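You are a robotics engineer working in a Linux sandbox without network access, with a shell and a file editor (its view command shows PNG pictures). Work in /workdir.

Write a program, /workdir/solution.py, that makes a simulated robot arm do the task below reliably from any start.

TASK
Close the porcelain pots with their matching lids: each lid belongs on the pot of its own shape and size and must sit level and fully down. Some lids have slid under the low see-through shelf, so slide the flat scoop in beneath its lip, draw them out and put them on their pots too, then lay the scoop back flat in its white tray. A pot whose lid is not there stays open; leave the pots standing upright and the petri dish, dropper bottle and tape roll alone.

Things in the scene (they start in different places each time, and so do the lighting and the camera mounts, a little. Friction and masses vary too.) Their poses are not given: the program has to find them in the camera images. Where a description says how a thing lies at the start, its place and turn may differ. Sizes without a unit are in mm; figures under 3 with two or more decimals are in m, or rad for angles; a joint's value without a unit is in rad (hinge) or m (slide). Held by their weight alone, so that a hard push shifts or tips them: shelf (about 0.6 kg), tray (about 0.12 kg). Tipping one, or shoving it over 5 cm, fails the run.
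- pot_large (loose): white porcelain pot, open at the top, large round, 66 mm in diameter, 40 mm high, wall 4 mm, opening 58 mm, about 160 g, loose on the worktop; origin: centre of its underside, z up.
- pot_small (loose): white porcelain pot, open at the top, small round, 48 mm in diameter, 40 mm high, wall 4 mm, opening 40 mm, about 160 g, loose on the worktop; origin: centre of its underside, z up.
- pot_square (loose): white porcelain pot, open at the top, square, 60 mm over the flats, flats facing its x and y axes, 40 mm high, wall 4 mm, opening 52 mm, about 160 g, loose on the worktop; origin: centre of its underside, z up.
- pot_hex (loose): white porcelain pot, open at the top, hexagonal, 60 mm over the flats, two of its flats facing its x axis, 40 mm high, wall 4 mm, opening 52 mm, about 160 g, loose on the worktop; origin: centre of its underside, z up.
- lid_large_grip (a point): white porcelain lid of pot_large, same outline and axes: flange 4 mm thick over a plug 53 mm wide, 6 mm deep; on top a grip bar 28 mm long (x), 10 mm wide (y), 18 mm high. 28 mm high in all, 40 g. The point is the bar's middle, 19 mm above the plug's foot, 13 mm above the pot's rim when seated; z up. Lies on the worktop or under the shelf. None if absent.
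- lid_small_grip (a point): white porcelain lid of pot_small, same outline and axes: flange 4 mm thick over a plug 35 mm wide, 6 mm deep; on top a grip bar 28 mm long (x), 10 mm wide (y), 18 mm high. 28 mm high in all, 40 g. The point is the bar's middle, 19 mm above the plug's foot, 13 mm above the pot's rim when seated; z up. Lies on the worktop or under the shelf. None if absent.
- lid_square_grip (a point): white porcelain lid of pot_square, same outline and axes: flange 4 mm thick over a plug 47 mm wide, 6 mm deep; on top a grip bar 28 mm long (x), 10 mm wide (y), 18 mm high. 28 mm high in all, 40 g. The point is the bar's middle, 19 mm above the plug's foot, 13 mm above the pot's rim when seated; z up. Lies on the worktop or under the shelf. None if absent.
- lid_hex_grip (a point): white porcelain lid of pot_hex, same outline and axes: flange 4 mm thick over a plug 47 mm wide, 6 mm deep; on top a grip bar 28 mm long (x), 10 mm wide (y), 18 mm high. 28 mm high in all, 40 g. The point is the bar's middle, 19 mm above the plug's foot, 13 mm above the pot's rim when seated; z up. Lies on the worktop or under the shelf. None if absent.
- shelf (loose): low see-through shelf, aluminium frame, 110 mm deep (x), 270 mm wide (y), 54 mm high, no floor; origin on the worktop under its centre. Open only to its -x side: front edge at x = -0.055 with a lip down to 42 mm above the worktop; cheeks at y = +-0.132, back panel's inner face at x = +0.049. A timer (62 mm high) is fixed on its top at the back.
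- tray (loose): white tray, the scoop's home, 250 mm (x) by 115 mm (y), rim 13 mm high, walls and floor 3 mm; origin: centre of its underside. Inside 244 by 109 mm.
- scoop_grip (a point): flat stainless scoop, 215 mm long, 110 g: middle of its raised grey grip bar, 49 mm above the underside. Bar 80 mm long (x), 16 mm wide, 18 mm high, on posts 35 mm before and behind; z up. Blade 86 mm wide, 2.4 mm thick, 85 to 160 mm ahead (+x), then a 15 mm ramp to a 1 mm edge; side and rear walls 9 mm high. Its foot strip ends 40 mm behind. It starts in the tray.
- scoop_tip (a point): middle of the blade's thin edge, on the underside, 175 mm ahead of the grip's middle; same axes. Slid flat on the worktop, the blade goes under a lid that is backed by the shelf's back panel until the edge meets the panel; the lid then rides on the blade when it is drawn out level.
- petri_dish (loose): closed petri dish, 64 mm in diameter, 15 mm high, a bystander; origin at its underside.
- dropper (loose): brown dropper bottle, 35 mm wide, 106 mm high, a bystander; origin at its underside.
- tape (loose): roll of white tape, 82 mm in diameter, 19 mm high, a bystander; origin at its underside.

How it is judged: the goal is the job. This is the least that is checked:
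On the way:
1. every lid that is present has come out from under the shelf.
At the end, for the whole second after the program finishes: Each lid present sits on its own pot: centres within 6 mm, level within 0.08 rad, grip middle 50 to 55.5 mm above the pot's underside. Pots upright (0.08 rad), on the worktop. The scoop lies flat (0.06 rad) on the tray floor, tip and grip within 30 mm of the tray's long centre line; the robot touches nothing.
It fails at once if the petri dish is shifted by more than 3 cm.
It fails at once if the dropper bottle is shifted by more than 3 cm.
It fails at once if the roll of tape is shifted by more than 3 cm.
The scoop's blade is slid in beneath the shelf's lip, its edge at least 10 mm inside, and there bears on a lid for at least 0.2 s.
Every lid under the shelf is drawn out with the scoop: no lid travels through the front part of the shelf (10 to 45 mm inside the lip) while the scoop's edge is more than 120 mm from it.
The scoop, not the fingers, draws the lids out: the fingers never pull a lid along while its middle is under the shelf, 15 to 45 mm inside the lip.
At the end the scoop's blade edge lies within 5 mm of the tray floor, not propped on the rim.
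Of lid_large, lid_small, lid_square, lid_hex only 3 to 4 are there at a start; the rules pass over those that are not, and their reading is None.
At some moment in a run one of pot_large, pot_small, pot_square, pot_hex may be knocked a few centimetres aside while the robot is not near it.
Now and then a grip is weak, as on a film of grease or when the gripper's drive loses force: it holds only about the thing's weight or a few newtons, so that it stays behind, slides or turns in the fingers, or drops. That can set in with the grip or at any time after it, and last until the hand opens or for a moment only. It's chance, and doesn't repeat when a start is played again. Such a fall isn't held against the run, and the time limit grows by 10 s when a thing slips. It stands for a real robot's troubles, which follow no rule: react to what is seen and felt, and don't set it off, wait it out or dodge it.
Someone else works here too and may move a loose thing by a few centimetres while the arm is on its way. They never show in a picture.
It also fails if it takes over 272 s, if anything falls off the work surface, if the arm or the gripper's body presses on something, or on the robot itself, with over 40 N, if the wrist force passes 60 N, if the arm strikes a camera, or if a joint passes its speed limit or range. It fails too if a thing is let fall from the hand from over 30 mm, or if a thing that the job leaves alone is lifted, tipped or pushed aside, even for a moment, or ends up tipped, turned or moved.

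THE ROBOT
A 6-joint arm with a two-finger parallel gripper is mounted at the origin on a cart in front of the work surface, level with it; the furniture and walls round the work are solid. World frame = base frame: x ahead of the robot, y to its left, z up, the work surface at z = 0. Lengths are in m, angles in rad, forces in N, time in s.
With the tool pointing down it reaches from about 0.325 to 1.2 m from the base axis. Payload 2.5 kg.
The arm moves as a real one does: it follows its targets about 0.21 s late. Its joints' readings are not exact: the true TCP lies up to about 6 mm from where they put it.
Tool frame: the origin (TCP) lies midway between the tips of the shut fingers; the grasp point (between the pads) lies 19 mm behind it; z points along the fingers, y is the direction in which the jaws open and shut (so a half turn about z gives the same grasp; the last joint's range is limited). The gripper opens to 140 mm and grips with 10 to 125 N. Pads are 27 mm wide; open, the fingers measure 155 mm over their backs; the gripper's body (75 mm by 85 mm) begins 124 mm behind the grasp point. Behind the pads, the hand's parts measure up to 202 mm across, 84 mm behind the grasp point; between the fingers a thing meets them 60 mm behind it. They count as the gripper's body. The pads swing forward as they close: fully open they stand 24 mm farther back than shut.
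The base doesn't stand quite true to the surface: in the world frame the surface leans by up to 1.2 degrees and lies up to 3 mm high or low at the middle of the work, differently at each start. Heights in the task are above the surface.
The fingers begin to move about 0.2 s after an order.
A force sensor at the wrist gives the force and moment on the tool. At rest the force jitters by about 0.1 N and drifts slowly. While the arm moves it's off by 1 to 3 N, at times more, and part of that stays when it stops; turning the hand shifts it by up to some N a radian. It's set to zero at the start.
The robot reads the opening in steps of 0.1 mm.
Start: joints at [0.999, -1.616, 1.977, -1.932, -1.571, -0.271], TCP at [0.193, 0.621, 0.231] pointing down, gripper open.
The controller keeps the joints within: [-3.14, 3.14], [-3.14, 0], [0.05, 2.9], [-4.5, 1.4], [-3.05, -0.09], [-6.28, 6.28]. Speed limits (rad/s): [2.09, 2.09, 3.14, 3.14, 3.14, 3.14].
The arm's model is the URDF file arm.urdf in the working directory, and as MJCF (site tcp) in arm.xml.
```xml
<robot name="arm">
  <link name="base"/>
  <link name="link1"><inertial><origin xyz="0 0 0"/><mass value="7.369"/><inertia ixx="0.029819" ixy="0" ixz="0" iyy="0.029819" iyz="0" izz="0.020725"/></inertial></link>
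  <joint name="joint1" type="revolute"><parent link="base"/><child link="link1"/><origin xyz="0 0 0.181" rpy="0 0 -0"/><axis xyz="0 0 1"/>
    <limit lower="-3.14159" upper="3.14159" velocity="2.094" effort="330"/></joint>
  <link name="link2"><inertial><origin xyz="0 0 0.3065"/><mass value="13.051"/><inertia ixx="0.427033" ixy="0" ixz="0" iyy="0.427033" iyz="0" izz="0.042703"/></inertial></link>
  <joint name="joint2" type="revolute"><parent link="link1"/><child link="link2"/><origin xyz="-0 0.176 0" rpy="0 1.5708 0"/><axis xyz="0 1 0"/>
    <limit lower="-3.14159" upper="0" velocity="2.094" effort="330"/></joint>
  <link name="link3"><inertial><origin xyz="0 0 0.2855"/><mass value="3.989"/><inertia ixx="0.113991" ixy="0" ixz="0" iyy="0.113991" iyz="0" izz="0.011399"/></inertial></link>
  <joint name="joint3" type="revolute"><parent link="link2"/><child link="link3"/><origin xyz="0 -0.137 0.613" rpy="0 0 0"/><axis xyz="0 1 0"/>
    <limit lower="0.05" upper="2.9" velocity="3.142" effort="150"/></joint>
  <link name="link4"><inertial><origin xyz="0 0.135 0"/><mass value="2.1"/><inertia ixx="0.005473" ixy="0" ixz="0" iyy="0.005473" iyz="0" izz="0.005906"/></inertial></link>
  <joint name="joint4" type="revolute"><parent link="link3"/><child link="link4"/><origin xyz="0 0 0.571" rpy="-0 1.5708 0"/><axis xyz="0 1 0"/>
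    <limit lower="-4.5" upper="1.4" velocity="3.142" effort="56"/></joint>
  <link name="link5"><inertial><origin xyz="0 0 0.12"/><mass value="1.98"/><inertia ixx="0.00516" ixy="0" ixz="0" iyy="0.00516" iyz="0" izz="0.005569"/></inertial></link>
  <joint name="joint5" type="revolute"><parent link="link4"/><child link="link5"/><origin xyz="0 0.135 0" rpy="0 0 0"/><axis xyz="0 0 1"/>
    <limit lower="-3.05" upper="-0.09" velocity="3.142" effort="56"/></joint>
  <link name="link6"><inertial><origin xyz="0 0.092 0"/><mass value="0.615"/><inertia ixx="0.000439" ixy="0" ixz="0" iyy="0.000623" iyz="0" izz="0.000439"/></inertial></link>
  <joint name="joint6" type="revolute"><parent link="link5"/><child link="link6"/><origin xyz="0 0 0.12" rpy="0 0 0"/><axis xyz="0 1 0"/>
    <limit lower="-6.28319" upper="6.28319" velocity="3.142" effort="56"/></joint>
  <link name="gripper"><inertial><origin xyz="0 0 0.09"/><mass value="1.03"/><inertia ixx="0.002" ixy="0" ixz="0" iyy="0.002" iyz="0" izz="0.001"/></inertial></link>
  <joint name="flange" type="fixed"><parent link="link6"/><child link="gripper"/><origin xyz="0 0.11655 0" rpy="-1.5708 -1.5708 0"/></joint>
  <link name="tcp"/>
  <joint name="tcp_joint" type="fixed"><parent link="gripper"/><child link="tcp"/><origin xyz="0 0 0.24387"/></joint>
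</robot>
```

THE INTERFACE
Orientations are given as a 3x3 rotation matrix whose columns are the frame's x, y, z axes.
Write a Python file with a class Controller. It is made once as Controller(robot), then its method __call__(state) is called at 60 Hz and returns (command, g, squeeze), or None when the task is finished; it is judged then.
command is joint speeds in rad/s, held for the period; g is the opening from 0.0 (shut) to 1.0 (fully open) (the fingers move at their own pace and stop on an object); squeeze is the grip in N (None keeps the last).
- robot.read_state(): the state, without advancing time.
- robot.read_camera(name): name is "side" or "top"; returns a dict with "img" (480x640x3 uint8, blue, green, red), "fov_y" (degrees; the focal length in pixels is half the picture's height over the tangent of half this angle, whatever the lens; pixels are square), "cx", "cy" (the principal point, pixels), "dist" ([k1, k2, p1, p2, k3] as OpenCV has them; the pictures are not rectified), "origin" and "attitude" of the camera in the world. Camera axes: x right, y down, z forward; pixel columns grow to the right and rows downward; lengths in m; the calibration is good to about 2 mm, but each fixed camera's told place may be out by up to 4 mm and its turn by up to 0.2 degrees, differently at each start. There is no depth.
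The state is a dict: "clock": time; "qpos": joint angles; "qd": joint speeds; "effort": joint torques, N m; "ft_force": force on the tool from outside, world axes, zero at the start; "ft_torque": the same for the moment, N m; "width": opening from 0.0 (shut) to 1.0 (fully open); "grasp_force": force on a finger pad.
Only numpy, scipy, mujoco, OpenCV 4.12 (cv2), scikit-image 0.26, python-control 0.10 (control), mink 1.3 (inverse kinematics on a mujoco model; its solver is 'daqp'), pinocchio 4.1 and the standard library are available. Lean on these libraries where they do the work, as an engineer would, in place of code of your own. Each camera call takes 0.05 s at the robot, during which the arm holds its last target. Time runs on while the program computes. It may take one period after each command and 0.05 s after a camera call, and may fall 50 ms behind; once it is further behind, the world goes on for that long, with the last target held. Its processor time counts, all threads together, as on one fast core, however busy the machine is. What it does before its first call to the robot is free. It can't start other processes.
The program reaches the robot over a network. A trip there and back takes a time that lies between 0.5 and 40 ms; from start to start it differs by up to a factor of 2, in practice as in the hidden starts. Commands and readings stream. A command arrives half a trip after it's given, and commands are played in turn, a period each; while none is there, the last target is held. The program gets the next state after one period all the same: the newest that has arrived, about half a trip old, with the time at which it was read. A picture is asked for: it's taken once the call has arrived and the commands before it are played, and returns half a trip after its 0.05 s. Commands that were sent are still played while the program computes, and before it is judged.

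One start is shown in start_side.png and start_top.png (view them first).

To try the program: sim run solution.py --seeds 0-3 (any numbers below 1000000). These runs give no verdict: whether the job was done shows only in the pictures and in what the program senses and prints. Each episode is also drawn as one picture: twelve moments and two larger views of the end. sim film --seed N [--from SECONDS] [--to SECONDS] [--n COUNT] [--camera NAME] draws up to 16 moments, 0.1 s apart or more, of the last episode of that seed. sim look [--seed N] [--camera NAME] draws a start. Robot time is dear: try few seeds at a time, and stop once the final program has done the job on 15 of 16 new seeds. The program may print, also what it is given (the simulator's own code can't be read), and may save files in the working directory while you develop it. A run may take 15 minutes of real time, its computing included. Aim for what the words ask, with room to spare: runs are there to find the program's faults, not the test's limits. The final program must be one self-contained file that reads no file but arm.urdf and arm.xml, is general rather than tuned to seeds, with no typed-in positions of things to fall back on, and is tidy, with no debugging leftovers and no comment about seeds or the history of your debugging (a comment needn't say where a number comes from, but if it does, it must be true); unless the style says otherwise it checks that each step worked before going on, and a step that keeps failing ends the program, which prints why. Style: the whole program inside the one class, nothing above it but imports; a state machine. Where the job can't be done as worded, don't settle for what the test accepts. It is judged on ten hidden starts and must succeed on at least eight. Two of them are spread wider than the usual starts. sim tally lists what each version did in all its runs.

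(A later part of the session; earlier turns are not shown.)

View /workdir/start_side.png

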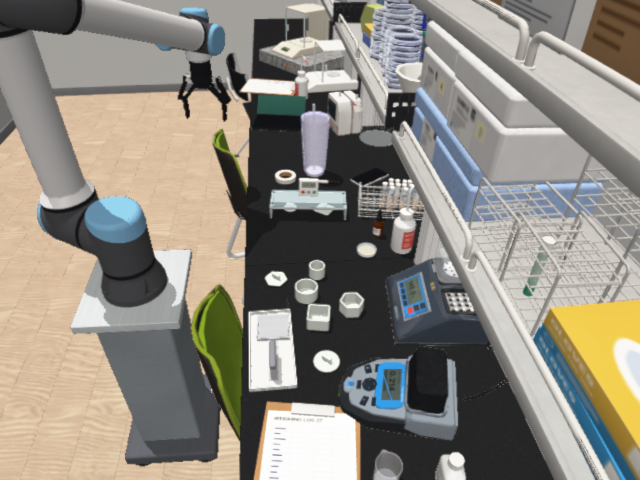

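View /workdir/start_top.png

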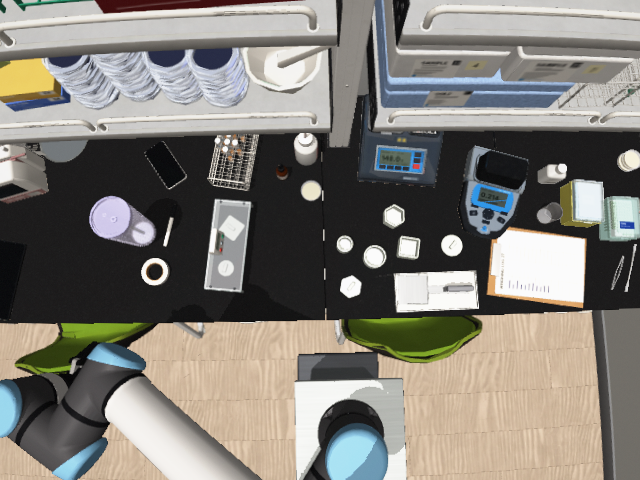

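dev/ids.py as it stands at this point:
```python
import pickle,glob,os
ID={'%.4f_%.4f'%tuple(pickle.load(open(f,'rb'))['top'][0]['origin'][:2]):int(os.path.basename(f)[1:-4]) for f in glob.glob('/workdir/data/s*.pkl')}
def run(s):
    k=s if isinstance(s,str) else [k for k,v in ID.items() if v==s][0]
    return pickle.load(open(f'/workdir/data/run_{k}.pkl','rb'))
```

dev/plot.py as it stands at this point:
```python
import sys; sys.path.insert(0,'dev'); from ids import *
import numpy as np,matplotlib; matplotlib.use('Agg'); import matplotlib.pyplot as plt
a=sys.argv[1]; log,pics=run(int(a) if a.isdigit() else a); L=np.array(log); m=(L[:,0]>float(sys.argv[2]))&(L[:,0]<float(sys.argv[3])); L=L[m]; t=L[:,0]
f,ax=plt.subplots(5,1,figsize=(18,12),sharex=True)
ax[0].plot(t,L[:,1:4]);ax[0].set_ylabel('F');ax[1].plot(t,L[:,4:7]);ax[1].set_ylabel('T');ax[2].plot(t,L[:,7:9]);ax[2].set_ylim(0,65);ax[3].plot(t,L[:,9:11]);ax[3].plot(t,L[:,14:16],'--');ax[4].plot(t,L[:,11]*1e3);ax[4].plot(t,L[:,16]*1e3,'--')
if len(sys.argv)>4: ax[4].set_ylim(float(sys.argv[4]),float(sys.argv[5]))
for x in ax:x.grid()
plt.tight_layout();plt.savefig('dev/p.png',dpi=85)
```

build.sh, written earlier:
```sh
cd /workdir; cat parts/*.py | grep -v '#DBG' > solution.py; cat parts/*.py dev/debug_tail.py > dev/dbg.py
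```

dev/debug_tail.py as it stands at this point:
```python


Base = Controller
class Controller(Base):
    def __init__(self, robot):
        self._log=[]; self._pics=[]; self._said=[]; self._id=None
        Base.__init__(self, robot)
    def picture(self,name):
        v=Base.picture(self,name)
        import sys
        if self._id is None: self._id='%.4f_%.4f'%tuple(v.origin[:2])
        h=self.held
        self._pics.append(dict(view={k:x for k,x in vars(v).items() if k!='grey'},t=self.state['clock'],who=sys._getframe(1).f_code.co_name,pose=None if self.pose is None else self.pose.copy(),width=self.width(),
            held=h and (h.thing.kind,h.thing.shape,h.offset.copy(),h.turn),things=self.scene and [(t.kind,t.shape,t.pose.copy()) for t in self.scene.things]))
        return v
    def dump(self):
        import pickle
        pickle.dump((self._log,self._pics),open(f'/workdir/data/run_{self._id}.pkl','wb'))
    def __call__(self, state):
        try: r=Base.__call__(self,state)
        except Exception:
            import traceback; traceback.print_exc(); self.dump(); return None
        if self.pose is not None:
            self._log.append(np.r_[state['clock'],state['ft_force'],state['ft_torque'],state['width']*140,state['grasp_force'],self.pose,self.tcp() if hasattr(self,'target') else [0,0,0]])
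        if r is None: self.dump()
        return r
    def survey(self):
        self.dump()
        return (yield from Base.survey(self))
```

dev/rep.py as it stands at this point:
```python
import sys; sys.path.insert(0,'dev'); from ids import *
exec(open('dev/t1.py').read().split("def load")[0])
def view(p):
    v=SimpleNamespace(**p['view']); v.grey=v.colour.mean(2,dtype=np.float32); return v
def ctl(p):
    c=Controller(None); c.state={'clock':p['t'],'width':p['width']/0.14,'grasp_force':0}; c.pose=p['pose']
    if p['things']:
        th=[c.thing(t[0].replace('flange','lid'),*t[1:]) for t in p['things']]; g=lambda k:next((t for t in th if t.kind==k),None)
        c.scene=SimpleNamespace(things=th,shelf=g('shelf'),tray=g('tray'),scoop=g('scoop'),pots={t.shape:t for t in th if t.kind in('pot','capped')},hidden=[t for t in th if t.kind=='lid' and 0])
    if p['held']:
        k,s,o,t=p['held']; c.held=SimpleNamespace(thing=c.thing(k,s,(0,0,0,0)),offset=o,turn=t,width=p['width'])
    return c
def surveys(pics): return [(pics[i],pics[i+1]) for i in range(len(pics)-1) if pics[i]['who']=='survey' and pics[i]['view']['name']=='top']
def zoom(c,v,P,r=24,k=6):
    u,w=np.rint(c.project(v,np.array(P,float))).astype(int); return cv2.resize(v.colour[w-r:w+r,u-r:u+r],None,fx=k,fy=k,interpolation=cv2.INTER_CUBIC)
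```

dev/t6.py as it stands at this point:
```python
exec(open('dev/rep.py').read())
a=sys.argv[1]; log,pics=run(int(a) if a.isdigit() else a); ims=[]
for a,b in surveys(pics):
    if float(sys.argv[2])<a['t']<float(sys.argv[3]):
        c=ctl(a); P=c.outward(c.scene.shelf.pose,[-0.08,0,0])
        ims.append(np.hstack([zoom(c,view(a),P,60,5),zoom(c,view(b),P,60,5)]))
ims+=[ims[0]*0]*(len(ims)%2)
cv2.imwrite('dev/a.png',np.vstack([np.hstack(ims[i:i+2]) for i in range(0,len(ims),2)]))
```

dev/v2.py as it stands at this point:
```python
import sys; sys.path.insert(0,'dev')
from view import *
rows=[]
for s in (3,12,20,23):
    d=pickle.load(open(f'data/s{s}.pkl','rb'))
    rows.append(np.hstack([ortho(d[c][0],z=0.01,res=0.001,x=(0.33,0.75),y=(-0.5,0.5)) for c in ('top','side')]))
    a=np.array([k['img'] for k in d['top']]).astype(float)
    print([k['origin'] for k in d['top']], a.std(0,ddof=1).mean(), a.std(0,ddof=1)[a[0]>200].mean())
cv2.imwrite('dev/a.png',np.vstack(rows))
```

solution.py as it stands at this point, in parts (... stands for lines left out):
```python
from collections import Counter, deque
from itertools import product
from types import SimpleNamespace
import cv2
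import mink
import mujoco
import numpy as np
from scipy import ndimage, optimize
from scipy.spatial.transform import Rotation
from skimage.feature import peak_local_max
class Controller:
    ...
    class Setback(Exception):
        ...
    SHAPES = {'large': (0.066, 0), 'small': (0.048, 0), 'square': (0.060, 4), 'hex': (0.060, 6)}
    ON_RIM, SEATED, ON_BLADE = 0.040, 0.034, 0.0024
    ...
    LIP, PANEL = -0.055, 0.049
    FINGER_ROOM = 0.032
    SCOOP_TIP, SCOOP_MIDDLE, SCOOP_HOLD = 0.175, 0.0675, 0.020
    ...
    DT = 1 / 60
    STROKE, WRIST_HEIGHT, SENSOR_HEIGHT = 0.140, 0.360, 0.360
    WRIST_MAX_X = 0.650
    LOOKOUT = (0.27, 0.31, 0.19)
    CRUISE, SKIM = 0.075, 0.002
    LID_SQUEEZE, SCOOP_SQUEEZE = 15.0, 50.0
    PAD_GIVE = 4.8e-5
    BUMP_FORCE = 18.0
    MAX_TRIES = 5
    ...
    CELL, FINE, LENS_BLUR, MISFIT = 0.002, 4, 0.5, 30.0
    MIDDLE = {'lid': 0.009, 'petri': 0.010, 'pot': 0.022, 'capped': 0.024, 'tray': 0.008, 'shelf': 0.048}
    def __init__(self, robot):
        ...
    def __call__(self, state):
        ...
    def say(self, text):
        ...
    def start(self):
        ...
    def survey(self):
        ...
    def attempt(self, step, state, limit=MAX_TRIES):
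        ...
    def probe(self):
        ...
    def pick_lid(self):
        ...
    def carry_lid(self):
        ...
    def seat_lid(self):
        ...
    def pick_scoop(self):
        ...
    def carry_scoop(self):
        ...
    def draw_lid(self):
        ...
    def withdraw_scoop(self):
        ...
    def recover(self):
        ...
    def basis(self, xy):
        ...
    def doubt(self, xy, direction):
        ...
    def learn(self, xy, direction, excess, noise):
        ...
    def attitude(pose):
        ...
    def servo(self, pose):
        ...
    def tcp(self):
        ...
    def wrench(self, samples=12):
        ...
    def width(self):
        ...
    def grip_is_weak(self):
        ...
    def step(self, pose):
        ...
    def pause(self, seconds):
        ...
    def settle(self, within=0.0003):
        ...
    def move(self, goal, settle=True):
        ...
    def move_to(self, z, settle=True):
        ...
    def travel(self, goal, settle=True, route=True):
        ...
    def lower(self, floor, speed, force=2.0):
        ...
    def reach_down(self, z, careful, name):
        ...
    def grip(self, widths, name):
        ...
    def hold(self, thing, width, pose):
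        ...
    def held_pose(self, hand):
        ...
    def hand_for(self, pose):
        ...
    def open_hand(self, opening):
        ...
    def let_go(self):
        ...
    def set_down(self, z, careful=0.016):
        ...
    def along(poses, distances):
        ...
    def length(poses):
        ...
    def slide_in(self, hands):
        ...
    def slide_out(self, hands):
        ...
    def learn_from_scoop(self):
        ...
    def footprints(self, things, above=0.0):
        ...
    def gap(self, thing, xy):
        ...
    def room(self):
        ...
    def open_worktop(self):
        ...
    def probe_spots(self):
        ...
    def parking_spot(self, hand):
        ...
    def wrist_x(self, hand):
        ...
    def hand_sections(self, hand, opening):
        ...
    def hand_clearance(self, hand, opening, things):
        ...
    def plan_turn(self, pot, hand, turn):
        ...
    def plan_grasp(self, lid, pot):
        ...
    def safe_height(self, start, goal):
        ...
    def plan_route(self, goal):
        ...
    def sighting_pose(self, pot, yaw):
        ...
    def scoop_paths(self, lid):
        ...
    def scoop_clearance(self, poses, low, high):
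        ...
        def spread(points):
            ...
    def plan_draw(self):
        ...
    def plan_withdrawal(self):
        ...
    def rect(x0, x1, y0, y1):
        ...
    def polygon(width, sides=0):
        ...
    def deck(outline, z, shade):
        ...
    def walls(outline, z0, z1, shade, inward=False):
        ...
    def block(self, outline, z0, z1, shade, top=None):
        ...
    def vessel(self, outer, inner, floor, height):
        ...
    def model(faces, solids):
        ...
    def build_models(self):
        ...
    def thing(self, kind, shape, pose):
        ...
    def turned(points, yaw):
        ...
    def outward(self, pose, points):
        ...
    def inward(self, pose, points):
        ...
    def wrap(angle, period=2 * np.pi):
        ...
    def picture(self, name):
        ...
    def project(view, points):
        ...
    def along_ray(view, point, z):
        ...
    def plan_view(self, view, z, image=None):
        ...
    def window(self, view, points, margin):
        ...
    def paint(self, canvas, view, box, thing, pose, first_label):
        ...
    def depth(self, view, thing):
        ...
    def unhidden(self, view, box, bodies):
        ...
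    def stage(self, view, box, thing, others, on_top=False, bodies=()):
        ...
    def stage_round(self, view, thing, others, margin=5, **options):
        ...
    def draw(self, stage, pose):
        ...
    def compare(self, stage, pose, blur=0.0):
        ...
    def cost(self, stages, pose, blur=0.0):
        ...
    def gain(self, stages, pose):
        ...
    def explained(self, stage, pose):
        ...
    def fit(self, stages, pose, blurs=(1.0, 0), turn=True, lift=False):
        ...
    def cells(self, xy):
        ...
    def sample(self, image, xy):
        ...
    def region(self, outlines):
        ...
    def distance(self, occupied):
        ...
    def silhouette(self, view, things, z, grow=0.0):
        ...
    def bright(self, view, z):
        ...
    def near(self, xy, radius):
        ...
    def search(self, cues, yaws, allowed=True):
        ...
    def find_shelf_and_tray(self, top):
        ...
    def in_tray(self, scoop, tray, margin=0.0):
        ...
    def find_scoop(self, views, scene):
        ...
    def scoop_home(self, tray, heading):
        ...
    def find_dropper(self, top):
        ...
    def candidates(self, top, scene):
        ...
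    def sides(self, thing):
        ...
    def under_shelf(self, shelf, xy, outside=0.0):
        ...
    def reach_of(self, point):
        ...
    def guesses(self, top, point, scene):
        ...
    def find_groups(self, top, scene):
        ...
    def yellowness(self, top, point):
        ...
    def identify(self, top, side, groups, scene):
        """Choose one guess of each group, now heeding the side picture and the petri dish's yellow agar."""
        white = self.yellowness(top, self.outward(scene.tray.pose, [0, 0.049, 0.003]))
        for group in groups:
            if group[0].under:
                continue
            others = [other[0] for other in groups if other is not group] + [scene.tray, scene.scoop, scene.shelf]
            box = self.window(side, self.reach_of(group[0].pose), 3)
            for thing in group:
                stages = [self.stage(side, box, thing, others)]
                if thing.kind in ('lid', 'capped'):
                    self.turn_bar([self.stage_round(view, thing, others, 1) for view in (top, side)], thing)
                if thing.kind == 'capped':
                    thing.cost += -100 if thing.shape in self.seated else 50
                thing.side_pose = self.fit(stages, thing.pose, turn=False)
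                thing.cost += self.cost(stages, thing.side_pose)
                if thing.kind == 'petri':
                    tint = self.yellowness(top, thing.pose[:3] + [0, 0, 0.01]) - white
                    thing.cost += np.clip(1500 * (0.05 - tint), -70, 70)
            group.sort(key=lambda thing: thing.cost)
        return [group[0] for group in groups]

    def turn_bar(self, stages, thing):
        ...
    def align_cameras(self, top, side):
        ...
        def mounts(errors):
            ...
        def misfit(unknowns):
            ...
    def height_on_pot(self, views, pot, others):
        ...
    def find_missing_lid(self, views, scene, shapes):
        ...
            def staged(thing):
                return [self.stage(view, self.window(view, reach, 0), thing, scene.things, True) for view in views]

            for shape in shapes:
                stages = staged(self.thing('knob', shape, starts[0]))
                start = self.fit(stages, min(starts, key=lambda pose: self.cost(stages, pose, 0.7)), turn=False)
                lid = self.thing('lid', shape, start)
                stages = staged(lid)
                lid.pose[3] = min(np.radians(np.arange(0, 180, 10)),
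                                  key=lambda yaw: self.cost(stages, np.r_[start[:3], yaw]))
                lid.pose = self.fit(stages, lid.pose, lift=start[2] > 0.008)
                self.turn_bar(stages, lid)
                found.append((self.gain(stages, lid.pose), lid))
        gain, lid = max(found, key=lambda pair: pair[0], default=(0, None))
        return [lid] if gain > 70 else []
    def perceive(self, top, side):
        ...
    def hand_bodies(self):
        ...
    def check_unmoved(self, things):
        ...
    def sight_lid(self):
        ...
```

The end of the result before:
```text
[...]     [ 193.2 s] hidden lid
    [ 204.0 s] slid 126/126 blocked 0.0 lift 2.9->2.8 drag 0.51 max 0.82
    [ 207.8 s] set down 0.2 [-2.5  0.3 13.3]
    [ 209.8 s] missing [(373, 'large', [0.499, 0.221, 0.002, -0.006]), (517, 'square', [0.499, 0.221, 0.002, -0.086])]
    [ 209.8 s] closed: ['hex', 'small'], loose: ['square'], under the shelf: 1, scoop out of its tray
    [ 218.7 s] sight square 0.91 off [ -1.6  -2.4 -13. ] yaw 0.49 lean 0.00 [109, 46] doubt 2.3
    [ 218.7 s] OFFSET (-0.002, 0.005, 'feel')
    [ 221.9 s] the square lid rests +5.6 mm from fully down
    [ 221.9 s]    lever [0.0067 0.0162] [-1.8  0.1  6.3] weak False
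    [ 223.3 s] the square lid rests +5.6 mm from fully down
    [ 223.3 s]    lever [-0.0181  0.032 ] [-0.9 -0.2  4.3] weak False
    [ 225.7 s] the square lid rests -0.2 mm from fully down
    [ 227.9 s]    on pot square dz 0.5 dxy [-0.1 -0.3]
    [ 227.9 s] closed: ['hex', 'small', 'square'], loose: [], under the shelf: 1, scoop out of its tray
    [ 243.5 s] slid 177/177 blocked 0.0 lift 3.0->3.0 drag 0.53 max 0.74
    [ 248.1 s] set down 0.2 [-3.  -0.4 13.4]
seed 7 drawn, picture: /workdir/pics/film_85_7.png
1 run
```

```bash
cd /workdir; rm -f data/run_$(python -c "
import sys; sys.path.insert(0,'dev'); from ids import *; print([k for k,v in ID.items() if v==7][0])").pkl
python - <<'E'
s=open('dev/debug_tail.py').read()
s=s.replace("view={k:x for k,x in vars(v).items() if k!='grey'}","view={k:(cv2.imencode('.png',x,[16,1])[1] if k=='colour' else x) for k,x in vars(v).items() if k!='grey'}")
s=s[:s.index("    def survey")]
open('dev/debug_tail.py','w').write(s)
s=open('dev/rep.py').read().replace("v=SimpleNamespace(**p['view']); ","v=SimpleNamespace(**p['view']); v.colour=v.colour if v.colour.ndim==3 else cv2.imdecode(v.colour,1); ")
open('dev/rep.py','w').write(s)
E
cat > dev/t8.py <<'E'
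exec(open('dev/rep.py').read())
def margins(c,top,side,sc,closed):
    gr=c.find_groups(top,sc); c.identify(top,side,gr,sc); o=[]
    for g in gr:
        if g[0].kind in('pot','capped'):
            d={t.kind:t.cost for t in g if t.shape==g[0].shape}
            o.append((g[0].shape in closed, round(d.get('capped',9999)-50-d.get('pot',9999))))
    return o
def a(s):
    c=Controller(Rob(pickle.load(open(f'data/s{s}.pkl','rb')))); c.state={'clock':0}; top,side=c.picture('top'),c.picture('side'); c.align_cameras(top,side); sc=c.perceive(top,side)
    return [(s,)+m for m in margins(c,top,side,sc,())]
def b(s):
    log,pics=run(s); x,y=surveys(pics)[-1]; c=ctl(x); c.seated={}; 
    return [(s,)+m for m in margins(c,view(x),view(y),c.scene,[k for k,p in c.scene.pots.items() if p.kind=='capped'])]
from multiprocessing import Pool
P=Pool(4); r=sum(P.map(a,range(72)),[]); print('open',sorted((m,s) for s,_,m in r)[:25])
r=sum(P.map(b,range(1,7)),[]); print('closed',sorted((m,s) for s,k,m in r if k))
E
OMP_NUM_THREADS=1 python dev/t8.py
```

```text
open [(151, 8), (155, 70), (156, 70), (157, 10), (164, 33), (166, 0), (167, 26), (169, 70), (170, 50), (170, 69), (171, 57), (176, 61), (177, 63), (178, 52), (179, 18), (183, 35), (183, 51), (189, 16), (194, 3), (194, 23), (194, 62), (196, 40), (199, 2), (203, 4), (204, 66)]
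closed [(-112, 3), (-99, 2), (-97, 6), (-96, 3), (-93, 2), (-87, 1), (-83, 6), (-78, 5), (-76, 1), (-72, 6), (-70, 1), (-59, 2), (-56, 4), (-55, 4), (-48, 6), (-41, 5), (-41, 5), (-37, 4)]
```

```bash
cd /workdir; python - <<'E'
exec(open('/workdir/dev/ed.py').read())
sub(v,"thing.cost += -100 if thing.shape in self.seated else 50","thing.cost -= 100 if thing.shape in self.seated else 55  # An open pot's many shades mimic a lid.")
sub(v,"                self.turn_bar(stages, lid)\n                found.append((self.gain(stages, lid.pose), lid))\n","                self.turn_bar(stages, lid)\n                found.append((self.gain(stages, lid.pose), lid))\n                lid.pose[2] += 0.002 * (start[2] > 0.008)  # Room for the finger tips, as it may be tilted.\n")
E
sh dev/build.sh; cat > dev/go.sh <<'E'
#!/bin/bash
# usage: go.sh program seed...
prog=$1; shift; mkdir -p /workdir/logs; cd /workdir
printf '%s\n' "$@" | xargs -P 3 -I{} sh -c "sim run $prog --seeds {} > logs/{}.txt 2>&1"
for s in "$@"; do grep -v 'probe \|closed: \|scoop across\|printed:\|^1 run\|hidden' logs/$s.txt | sed 's/peaks ([^)]*): //'; done
E
chmod +x dev/go.sh; time dev/go.sh dev/dbg.py 12 20 31 38 56 25
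```

```text
seed 12: ran (157.42 s, 11.78 s of it while the program computed)
  {'wrist_N': 15.56, 'joint_speed': 0.79}; upsets: ['pot_small knocked at 15.1 s']
    [  32.0 s] sight large 0.93 off [ -0.1   2.6 -13. ] yaw -0.17 lean 0.00 [224, 133, 63, 283] doubt 6.0
    [  36.3 s] the large lid rests +0.1 mm from fully down
    [  38.3 s]    on pot large dz 0.4 dxy [ 0.2 -0.1]
    [  48.5 s] sight small 0.93 off [ -7.5   2.3 -15.3] yaw 0.17 lean -0.17 [386, 441, 279] doubt 2.4
    [  52.5 s] the small lid rests +0.4 mm from fully down
    [  55.1 s]    on pot small dz -0.2 dxy [0.1 0.3]
    [  59.1 s] ncc scoop 0.77 max 0.77 at [0 0] vis 0.58
    [  68.9 s] set down 0.1 [-4.4 -0.3 16.5]
    [  84.2 s] slid 126/126 blocked 0.0 lift 2.6->2.9 drag 0.55 max 0.78
    [  88.0 s] set down 0.2 [-3.   0.5 13.7]
    [  89.8 s] missing [(315, 'hex', [0.462, 0.266, 0.002, 1.491]), (172, 'square', [0.461, 0.264, 0.002, 0.804])]
    [  99.1 s] sight hex 0.95 off [  2.   -1.7 -13. ] yaw 1.44 lean 0.00 [72, 281] doubt 1.9
    [ 103.3 s] the hex lid rests -0.1 mm from fully down
    [ 105.8 s]    on pot hex dz -0.5 dxy [0.1 0.2]
    [ 120.1 s] slid 144/144 blocked 0.0 lift 2.9->2.9 drag 0.56 max 0.81
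    [ 124.2 s] set down 0.2 [-3.1 -0.2 13.6]
    [ 126.0 s] missing [(401, 'square', [0.544, 0.245, 0.002, 1.75])]
    [ 134.4 s] sight square 0.94 off [  0.4  -1.3 -13. ] yaw 2.14 lean 0.00 [75] doubt 0.9
    [ 138.7 s] the square lid rests -0.2 mm from fully down
    [ 140.8 s]    on pot square dz -0.3 dxy [-0.   0.2]
    [ 152.4 s] set down 6.4 [-0.3 -1.   5. ]
    [ 155.2 s] finished: every lid is on its pot and the scoop is in its tray
seed 12 drawn, picture: /workdir/pics/film_86_12.png
seed 20: ran (108.46 s, 11.82 s of it while the program computed)
  {'wrist_N': 13.83, 'joint_speed': 0.79}; upsets: ['lid_square was moved 26 mm at 3.6 s']
    [  32.2 s] sight hex 0.95 off [ -1.1   0.9 -13. ] yaw 0.82 lean 0.00 [322, 71, 139, 289] doubt 6.1
    [  36.4 s] the hex lid rests -0.0 mm from fully down
    [  38.7 s]    on pot hex dz -0.6 dxy [0.2 0.3]
    [  47.9 s] sight large 0.97 off [  1.4  -3.2 -14.2] yaw -0.52 lean -0.09 [350, 51, 232] doubt 5.9
    [  52.0 s] the large lid rests +0.2 mm from fully down
    [  54.4 s]    on pot large dz -0.5 dxy [0.8 0.4]
    [  68.2 s] set down 0.1 [-2.9  0.7 14.5]
    [  79.6 s] the grip on the scoop went weak
    [  79.6 s] slid 30/126 blocked 0.0 lift 2.7->2.7 drag 0.54 max 0.78
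    [  79.6 s] the scoop did not get as far as the back panel
    [  81.9 s] set down 2.0 [-1.3  1.5  6.9]
    [  97.4 s] slid 126/126 blocked 0.6 lift 2.9->3.0 drag 0.98 max 1.34
    [ 101.2 s] set down 0.2 [-1.6  0.5 12.7]
    [ 103.0 s] missing [(20, 'small', [0.43, 0.203, 0.002, 3.228]), (20, 'square', [0.434, 0.214, 0.002, 0.005])]
    [ 104.3 s] missing [(21, 'small', [0.429, 0.204, 0.002, 3.075]), (22, 'square', [0.433, 0.213, 0.002, 0.022])]
    [ 104.3 s] missing [(21, 'small', [0.425, 0.203, 0.002, 2.843]), (25, 'square', [0.439, 0.209, 0.002, -0.043])]
    [ 104.3 s] giving up after 2 tries at looking again; last trouble: a lid or its pot is not to be seen
seed 20 drawn, picture: /workdir/pics/film_87_20.png
seed 31: ran (122.92 s, 9.27 s of it while the program computed)
  {'wrist_N': 14.17, 'joint_speed': 0.78}; upsets: ['lid_square was moved 18 mm at 3.8 s', 'pot_hex knocked at 36.9 s']
    [  31.1 s] sight hex 0.94 off [  3.5   3.7 -15.3] yaw 0.68 lean 0.17 [188, 303, 97, 340] doubt 6.2
    [  35.4 s] the hex lid rests +0.0 mm from fully down
    [  38.0 s]    on pot hex dz -0.1 dxy [-0.   0.3]
    [  47.0 s] sight square 0.93 off [  0.1  -1.  -13. ] yaw -0.66 lean 0.00 [178, 59, 308] doubt 5.9
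    [  51.1 s] the square lid rests +0.2 mm from fully down
    [  53.4 s]    on pot square dz -0.1 dxy [0.1 0.1]
    [  56.9 s] ncc scoop 0.85 max 0.85 at [0 0] vis 0.61
    [  66.3 s] set down 0.1 [-3.4  1.  15.7]
    [  82.7 s] slid 149/149 blocked 0.0 lift 2.7->2.7 drag 0.54 max 0.80
    [  86.9 s] set down 0.2 [-2.3  1.  13.4]
    [  88.9 s] missing [(118, 'large', [0.514, 0.106, 0.002, 1.364]), (260, 'small', [0.519, 0.113, 0.002, 2.573])]
    [  99.1 s] sight small 0.94 off [  1.4   1.1 -13. ] yaw -0.57 lean 0.00 [198, 68] doubt 1.2
    [ 103.5 s] the small lid rests -0.1 mm from fully down
    [ 105.8 s]    on pot small dz -0.4 dxy [0.1 0.3]
    [ 118.0 s] set down 0.3 [-1.2  3.2 14.9]
    [ 120.7 s] finished: every lid is on its pot and the scoop is in its tray
seed 31 drawn, picture: /workdir/pics/film_88_31.png
seed 38: ran (147.12 s, 11.5 s of it while the program computed)
  {'wrist_N': 10.41, 'joint_speed': 0.79}; upsets: ['lid_square was moved 34 mm at 3.5 s']
    [  31.1 s] sight small 0.95 off [  0.5   4.9 -13. ] yaw 0.35 lean 0.00 [10, 93, 117, 86] doubt 6.1
    [  35.1 s] the small lid rests +0.2 mm from fully down
    [  37.6 s]    on pot small dz -0.5 dxy [0.1 0.1]
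    [  41.7 s] ncc scoop 0.79 max 0.79 at [0 0] vis 0.58
    [  51.2 s] set down 0.1 [-2.2  1.3 13.9]
    [  67.4 s] slid 137/137 blocked 0.0 lift 2.7->2.8 drag 0.53 max 0.83
    [  71.4 s] set down 0.2 [-2.1  1.6 11.9]
    [  73.5 s] missing [(266, 'hex', [0.52, 0.103, 0.002, 1.594]), (248, 'large', [0.52, 0.103, 0.002, 1.579]), (366, 'square', [0.521, 0.103, 0.002, 1.596])]
    [  82.7 s] sight square 0.94 off [  1.4  -0.2 -13. ] yaw 1.04 lean 0.00 [198, 219, 63] doubt 0.9
    [  87.0 s] the square lid rests +0.1 mm from fully down
    [  89.5 s]    on pot square dz -0.1 dxy [0.1 0.1]
    [ 106.6 s] slid 222/222 blocked 0.0 lift 3.1->3.1 drag 0.58 max 0.81
    [ 111.7 s] set down 0.3 [-2.4  1.2 13.1]
    [ 113.7 s] missing [(472, 'hex', [0.558, 0.098, 0.002, 2.137]), (402, 'large', [0.557, 0.098, 0.002, 2.133])]
    [ 123.0 s] sight hex 0.94 off [  0.7  -1.6 -13. ] yaw 2.31 lean 0.00 [75, 35] doubt 1.0
    [ 127.3 s] the hex lid rests -0.1 mm from fully down
    [ 129.7 s]    on pot hex dz -0.6 dxy [0.1 0.2]
    [ 141.9 s] set down 0.5 [-0.6  2.9 12. ]
    [ 144.7 s] finished: every lid is on its pot and the scoop is in its tray
seed 38 drawn, picture: /workdir/pics/film_89_38.png
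seed 56: ran (71.58 s, 6.28 s of it while the program computed)
  {'wrist_N': 12.83, 'joint_speed': 0.68}
    [  31.8 s] sight hex 0.97 off [  1.4   0.  -13. ] yaw 1.16 lean 0.00 [285, 38, 226, 102] doubt 6.1
    [  36.1 s] the hex lid rests -0.1 mm from fully down
    [  38.6 s]    on pot hex dz -0.5 dxy [-0.   0.3]
    [  48.1 s] sight square 0.97 off [  0.7   0.8 -13. ] yaw 2.06 lean 0.00 [296, 43, 183] doubt 4.8
    [  52.4 s] the square lid rests -0.9 mm from fully down
    [  54.4 s]    on pot square dz -0.9 dxy [-0.   0.1]
    [  63.0 s] sight small 0.96 off [ -1.9   2.2 -14.2] yaw 2.27 lean 0.09 [29, 119] doubt 1.5
    [  67.0 s] the small lid rests +0.7 mm from fully down
    [  69.3 s]    on pot small dz -1.4 dxy [0.5 0.8]
    [  69.3 s] finished: every lid is on its pot and the scoop is in its tray
seed 56 drawn, picture: /workdir/pics/film_90_56.png
seed 25: ran (138.47 s, 10.7 s of it while the program computed)
  {'wrist_N': 15.44, 'joint_speed': 0.77}
    [  16.7 s] ncc scoop 0.75 max 0.75 at [0 0] vis 0.96
    [  33.2 s] sight large 0.95 off [ -3.2   3.8 -13. ] yaw 0.17 lean 0.00 [73, 26, 217, 175] doubt 6.0
    [  37.3 s] the large lid rests -0.1 mm from fully down
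    [  39.4 s]    on pot large dz 0.0 dxy [-0.1  0.2]
    [  49.3 s] sight small 0.96 off [ -0.1   4.3 -13. ] yaw 1.75 lean 0.00 [85, 23, 105] doubt 6.1
    [  53.4 s] the small lid rests +0.1 mm from fully down
    [  55.7 s]    on pot small dz -1.1 dxy [0.2 0.3]
    [  63.6 s] setback: the grip on the scoop went weak
    [  66.5 s] set down 0.3 [-1.2  3.2 15.8]
    [  77.1 s] the grip on the scoop is weak; gripping anew
    [  84.5 s] set down 0.1 [-2.5  0.7 14. ]
    [  99.7 s] slid 126/126 blocked 0.0 lift 2.9->2.9 drag 0.47 max 0.83
    [ 103.5 s] set down 0.2 [-1.1  0.8 11.9]
    [ 105.4 s] missing [(383, 'hex', [0.489, 0.212, 0.002, 1.548]), (503, 'square', [0.49, 0.211, 0.002, 1.531])]
    [ 114.2 s] sight square 0.95 off [  0.9  -1.9 -13. ] yaw 1.84 lean 0.00 [189, 36] doubt 1.0
    [ 118.5 s] the square lid rests -0.3 mm from fully down
    [ 120.7 s]    on pot square dz -0.4 dxy [-0.1  0.2]
    [ 133.2 s] set down 0.4 [-0.7  1.9 12. ]
    [ 136.0 s] finished: every lid is on its pot and the scoop is in its tray
seed 25 drawn, picture: /workdir/pics/film_91_25.png

real	8m44.342s
user	0m0.238s
sys	0m0.044s
```

```bash
cd /workdir; python dev/t6.py 20 69 103.5; python dev/plot.py 20 74 104 30 45; cp dev/p.png dev/p2.png; python dev/plot.py 12 143 156 30 70; grep closed: logs/20.txt
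```

View /workdir/dev/a.png

View /workdir/dev/p2.png

View /workdir/dev/p.png

View /workdir/pics/film_86_12.png

```text
    [   1.4 s] closed: [], loose: ['hex', 'large'], under the shelf: 2, scoop out of its tray
    [  23.0 s] closed: [], loose: ['hex', 'large'], under the shelf: 2, scoop out of its tray
    [  38.7 s] closed: ['hex'], loose: ['large'], under the shelf: 2, scoop out of its tray
    [  54.4 s] closed: ['hex', 'large'], loose: [], under the shelf: 2, scoop out of its tray
    [  69.9 s] closed: ['hex', 'large'], loose: [], under the shelf: 2, scoop out of its tray
    [  83.7 s] closed: ['hex', 'large'], loose: [], under the shelf: 2, scoop out of its tray
    [ 103.0 s] closed: ['hex', 'large'], loose: [], under the shelf: 1, scoop out of its tray
    [ 104.3 s] closed: ['hex', 'large'], loose: [], under the shelf: 1, scoop out of its tray
    [ 104.3 s] closed: ['hex', 'large'], loose: [], under the shelf: 1, scoop out of its tray
```

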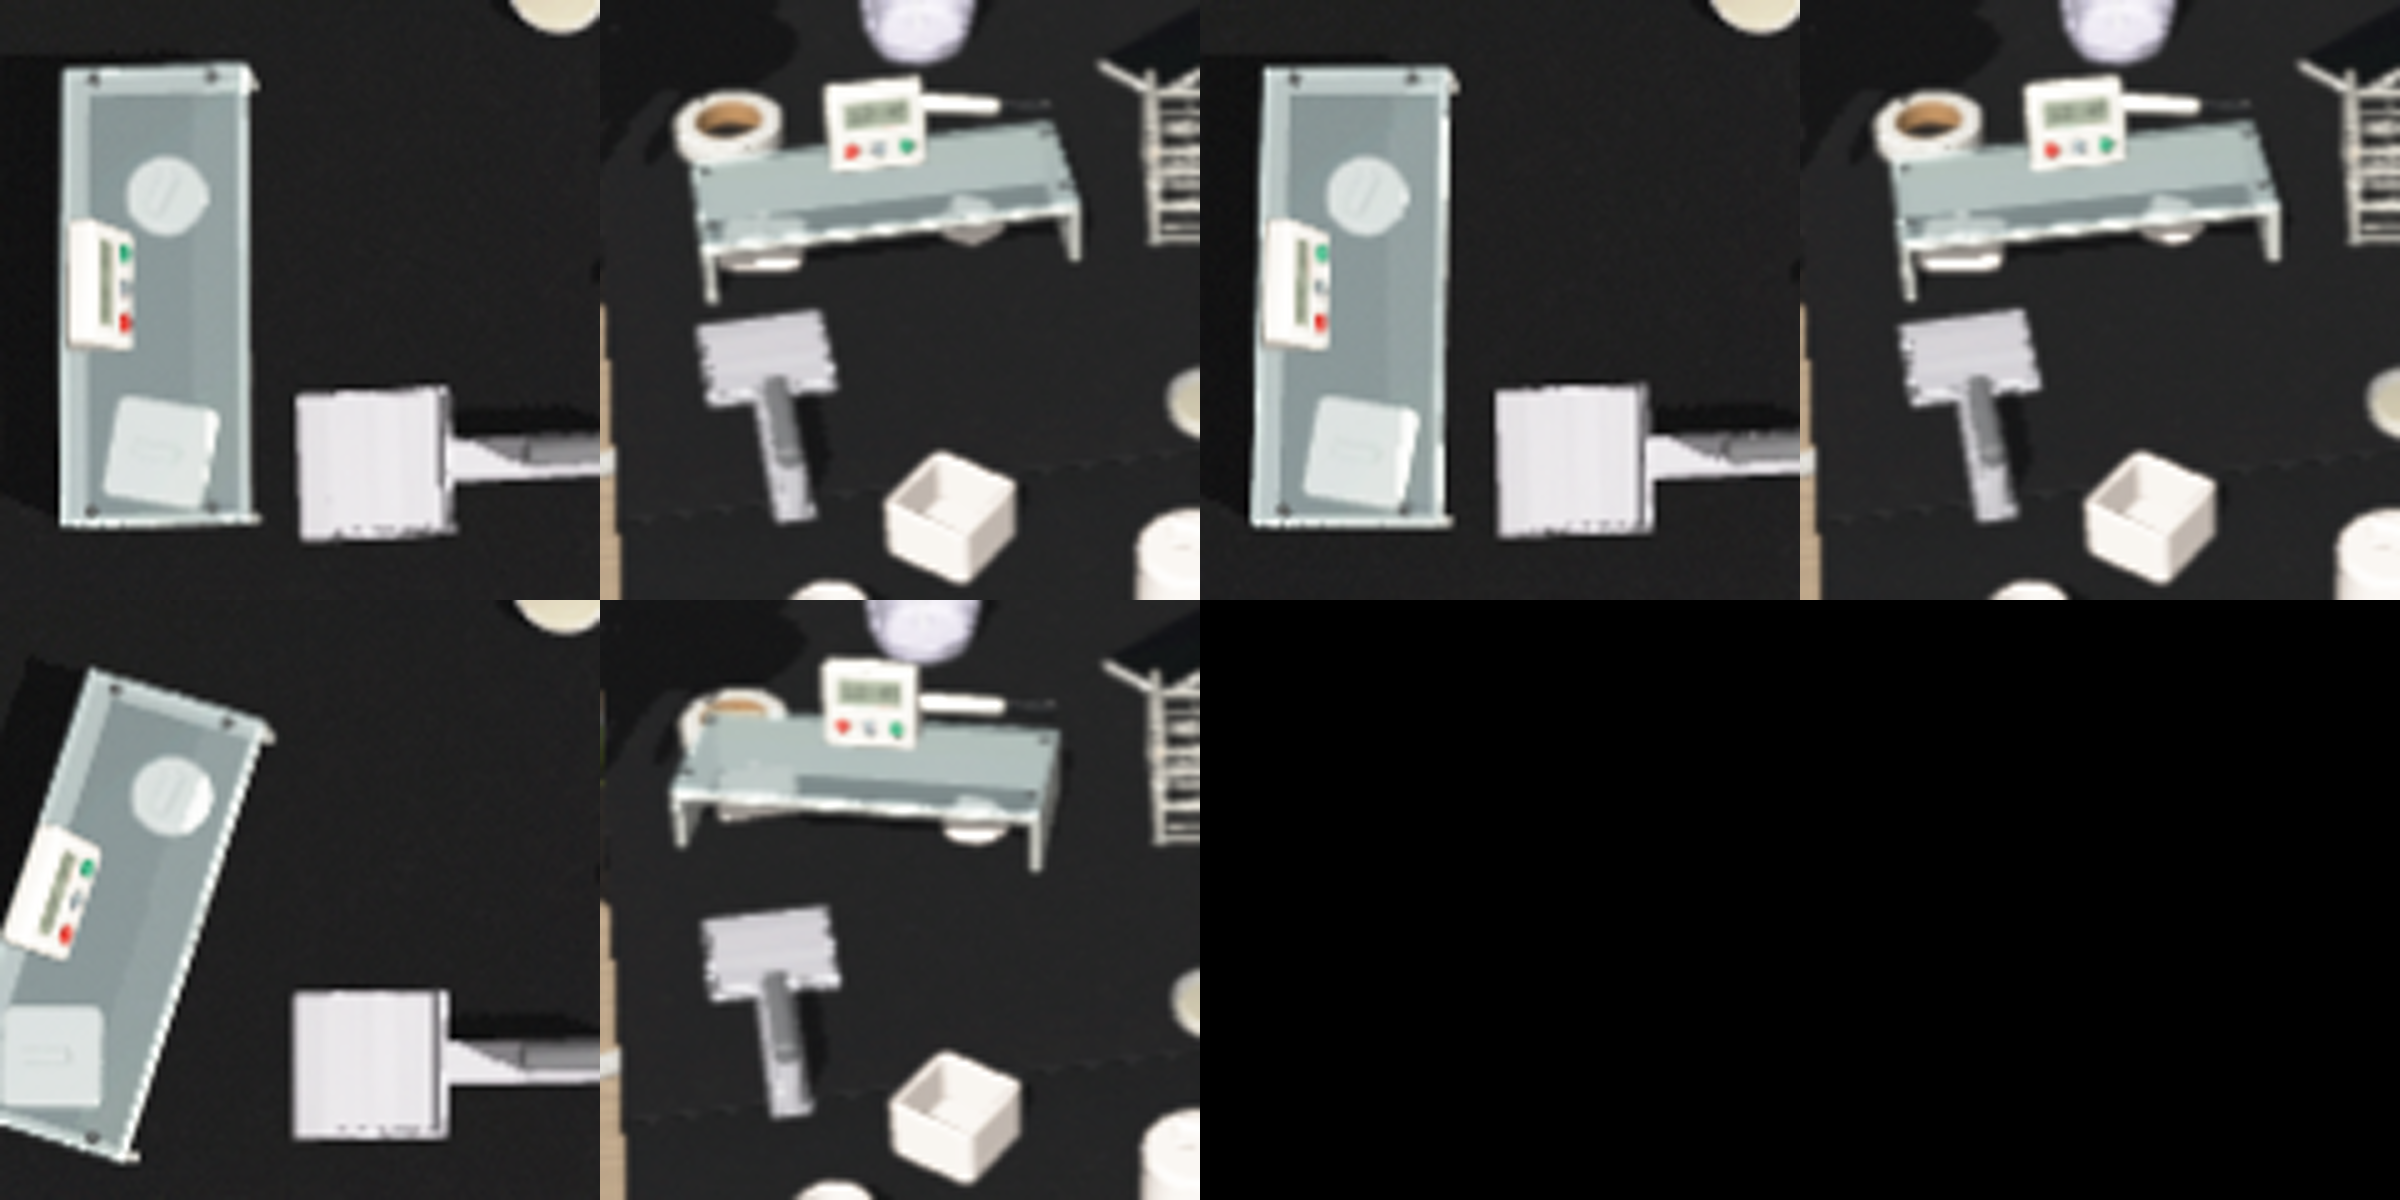

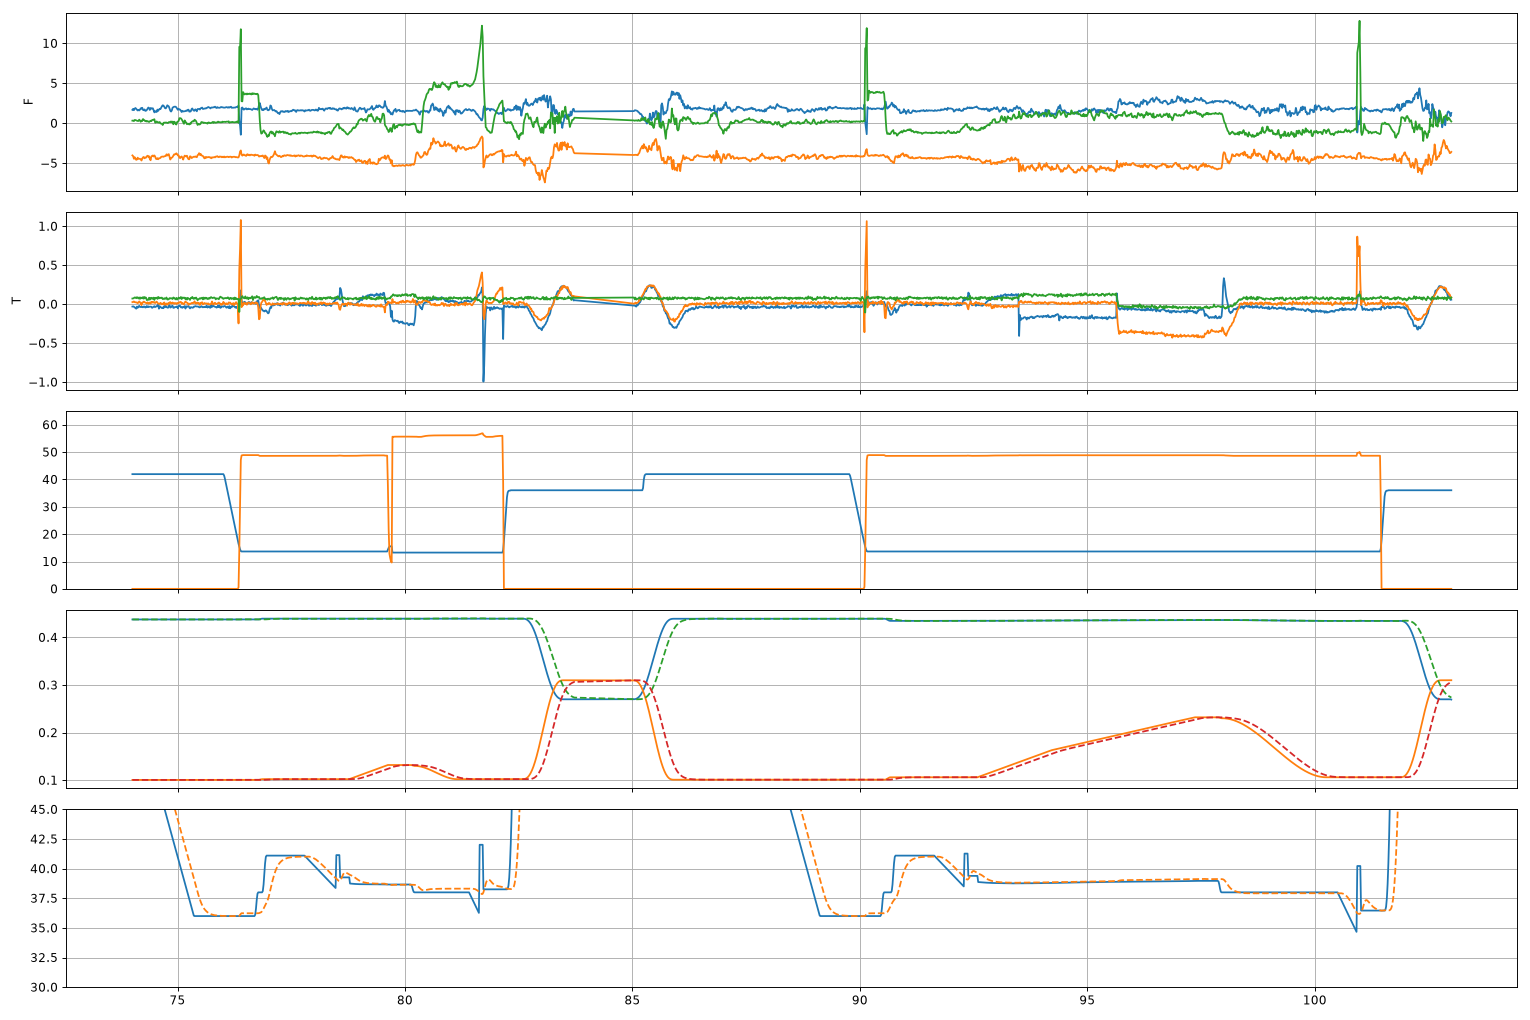

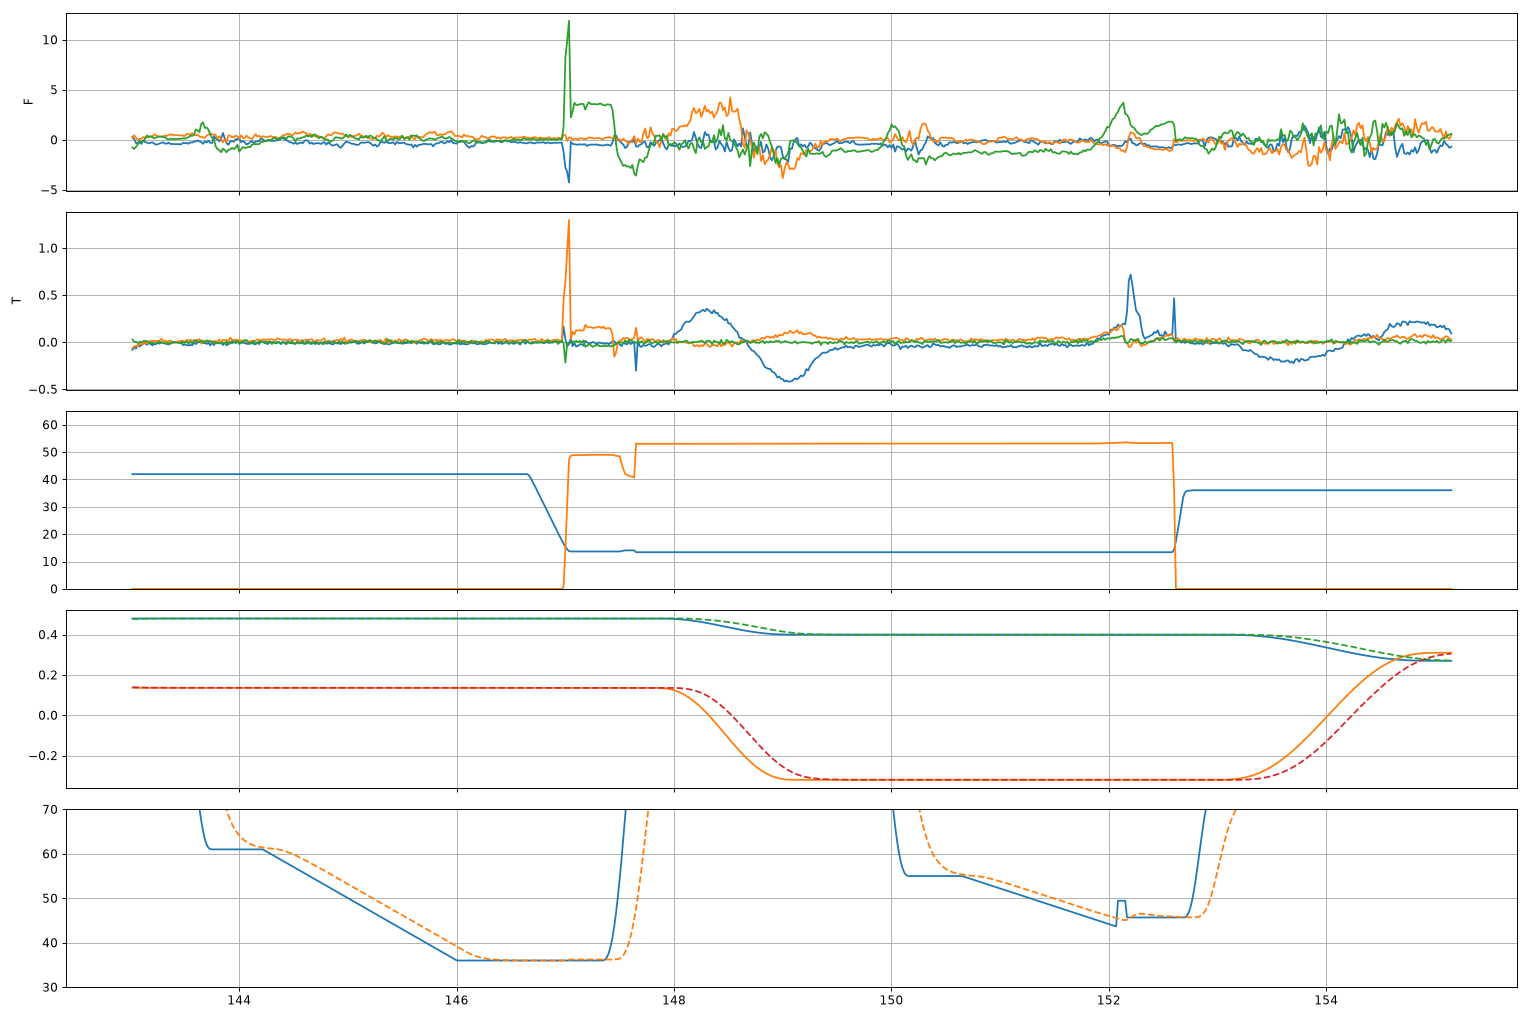

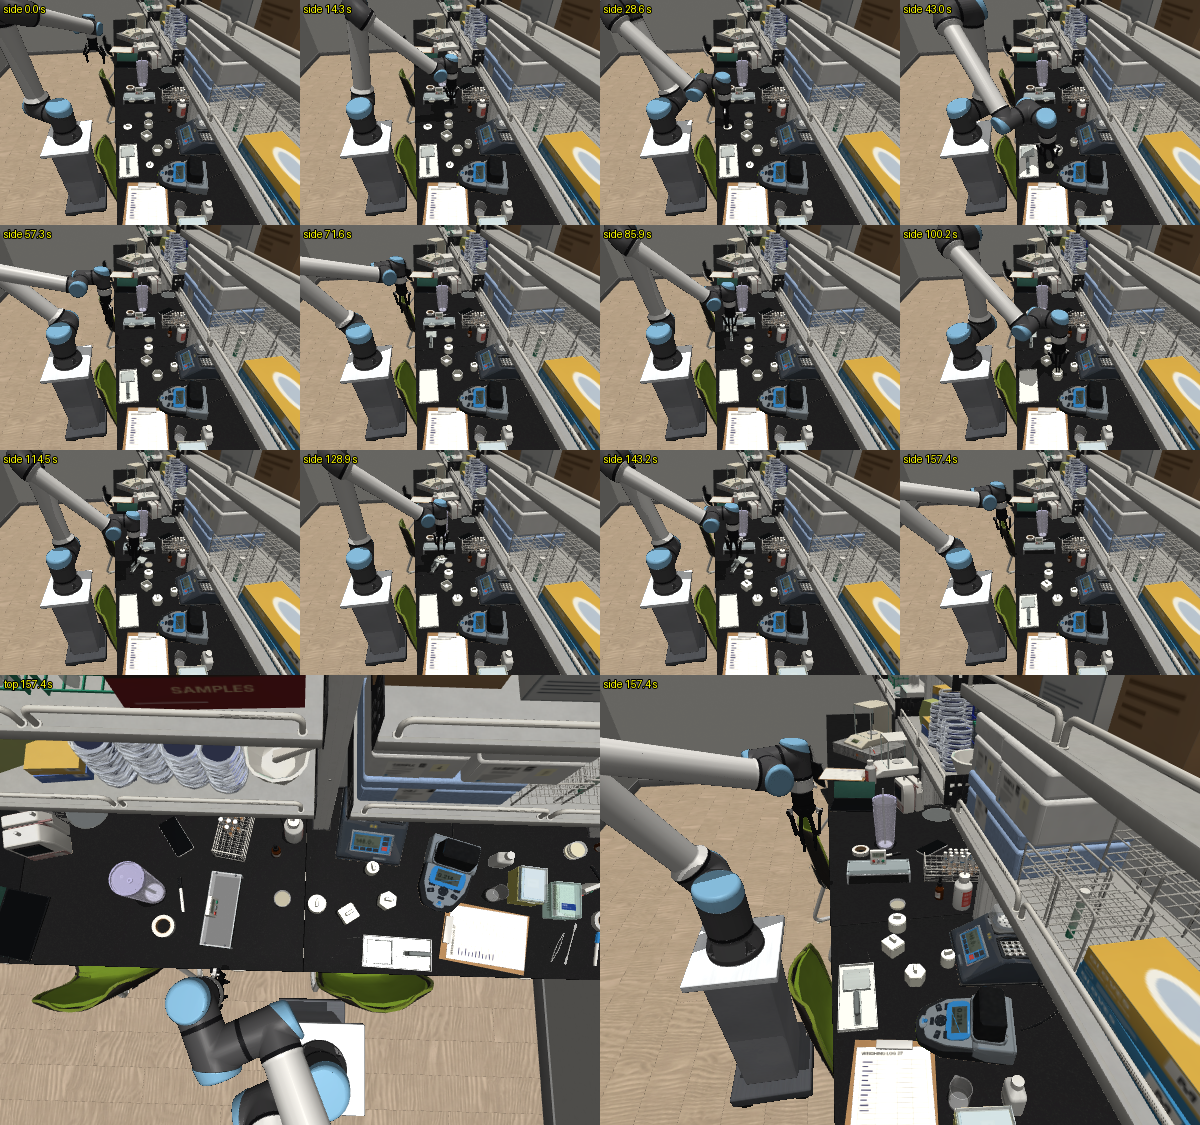

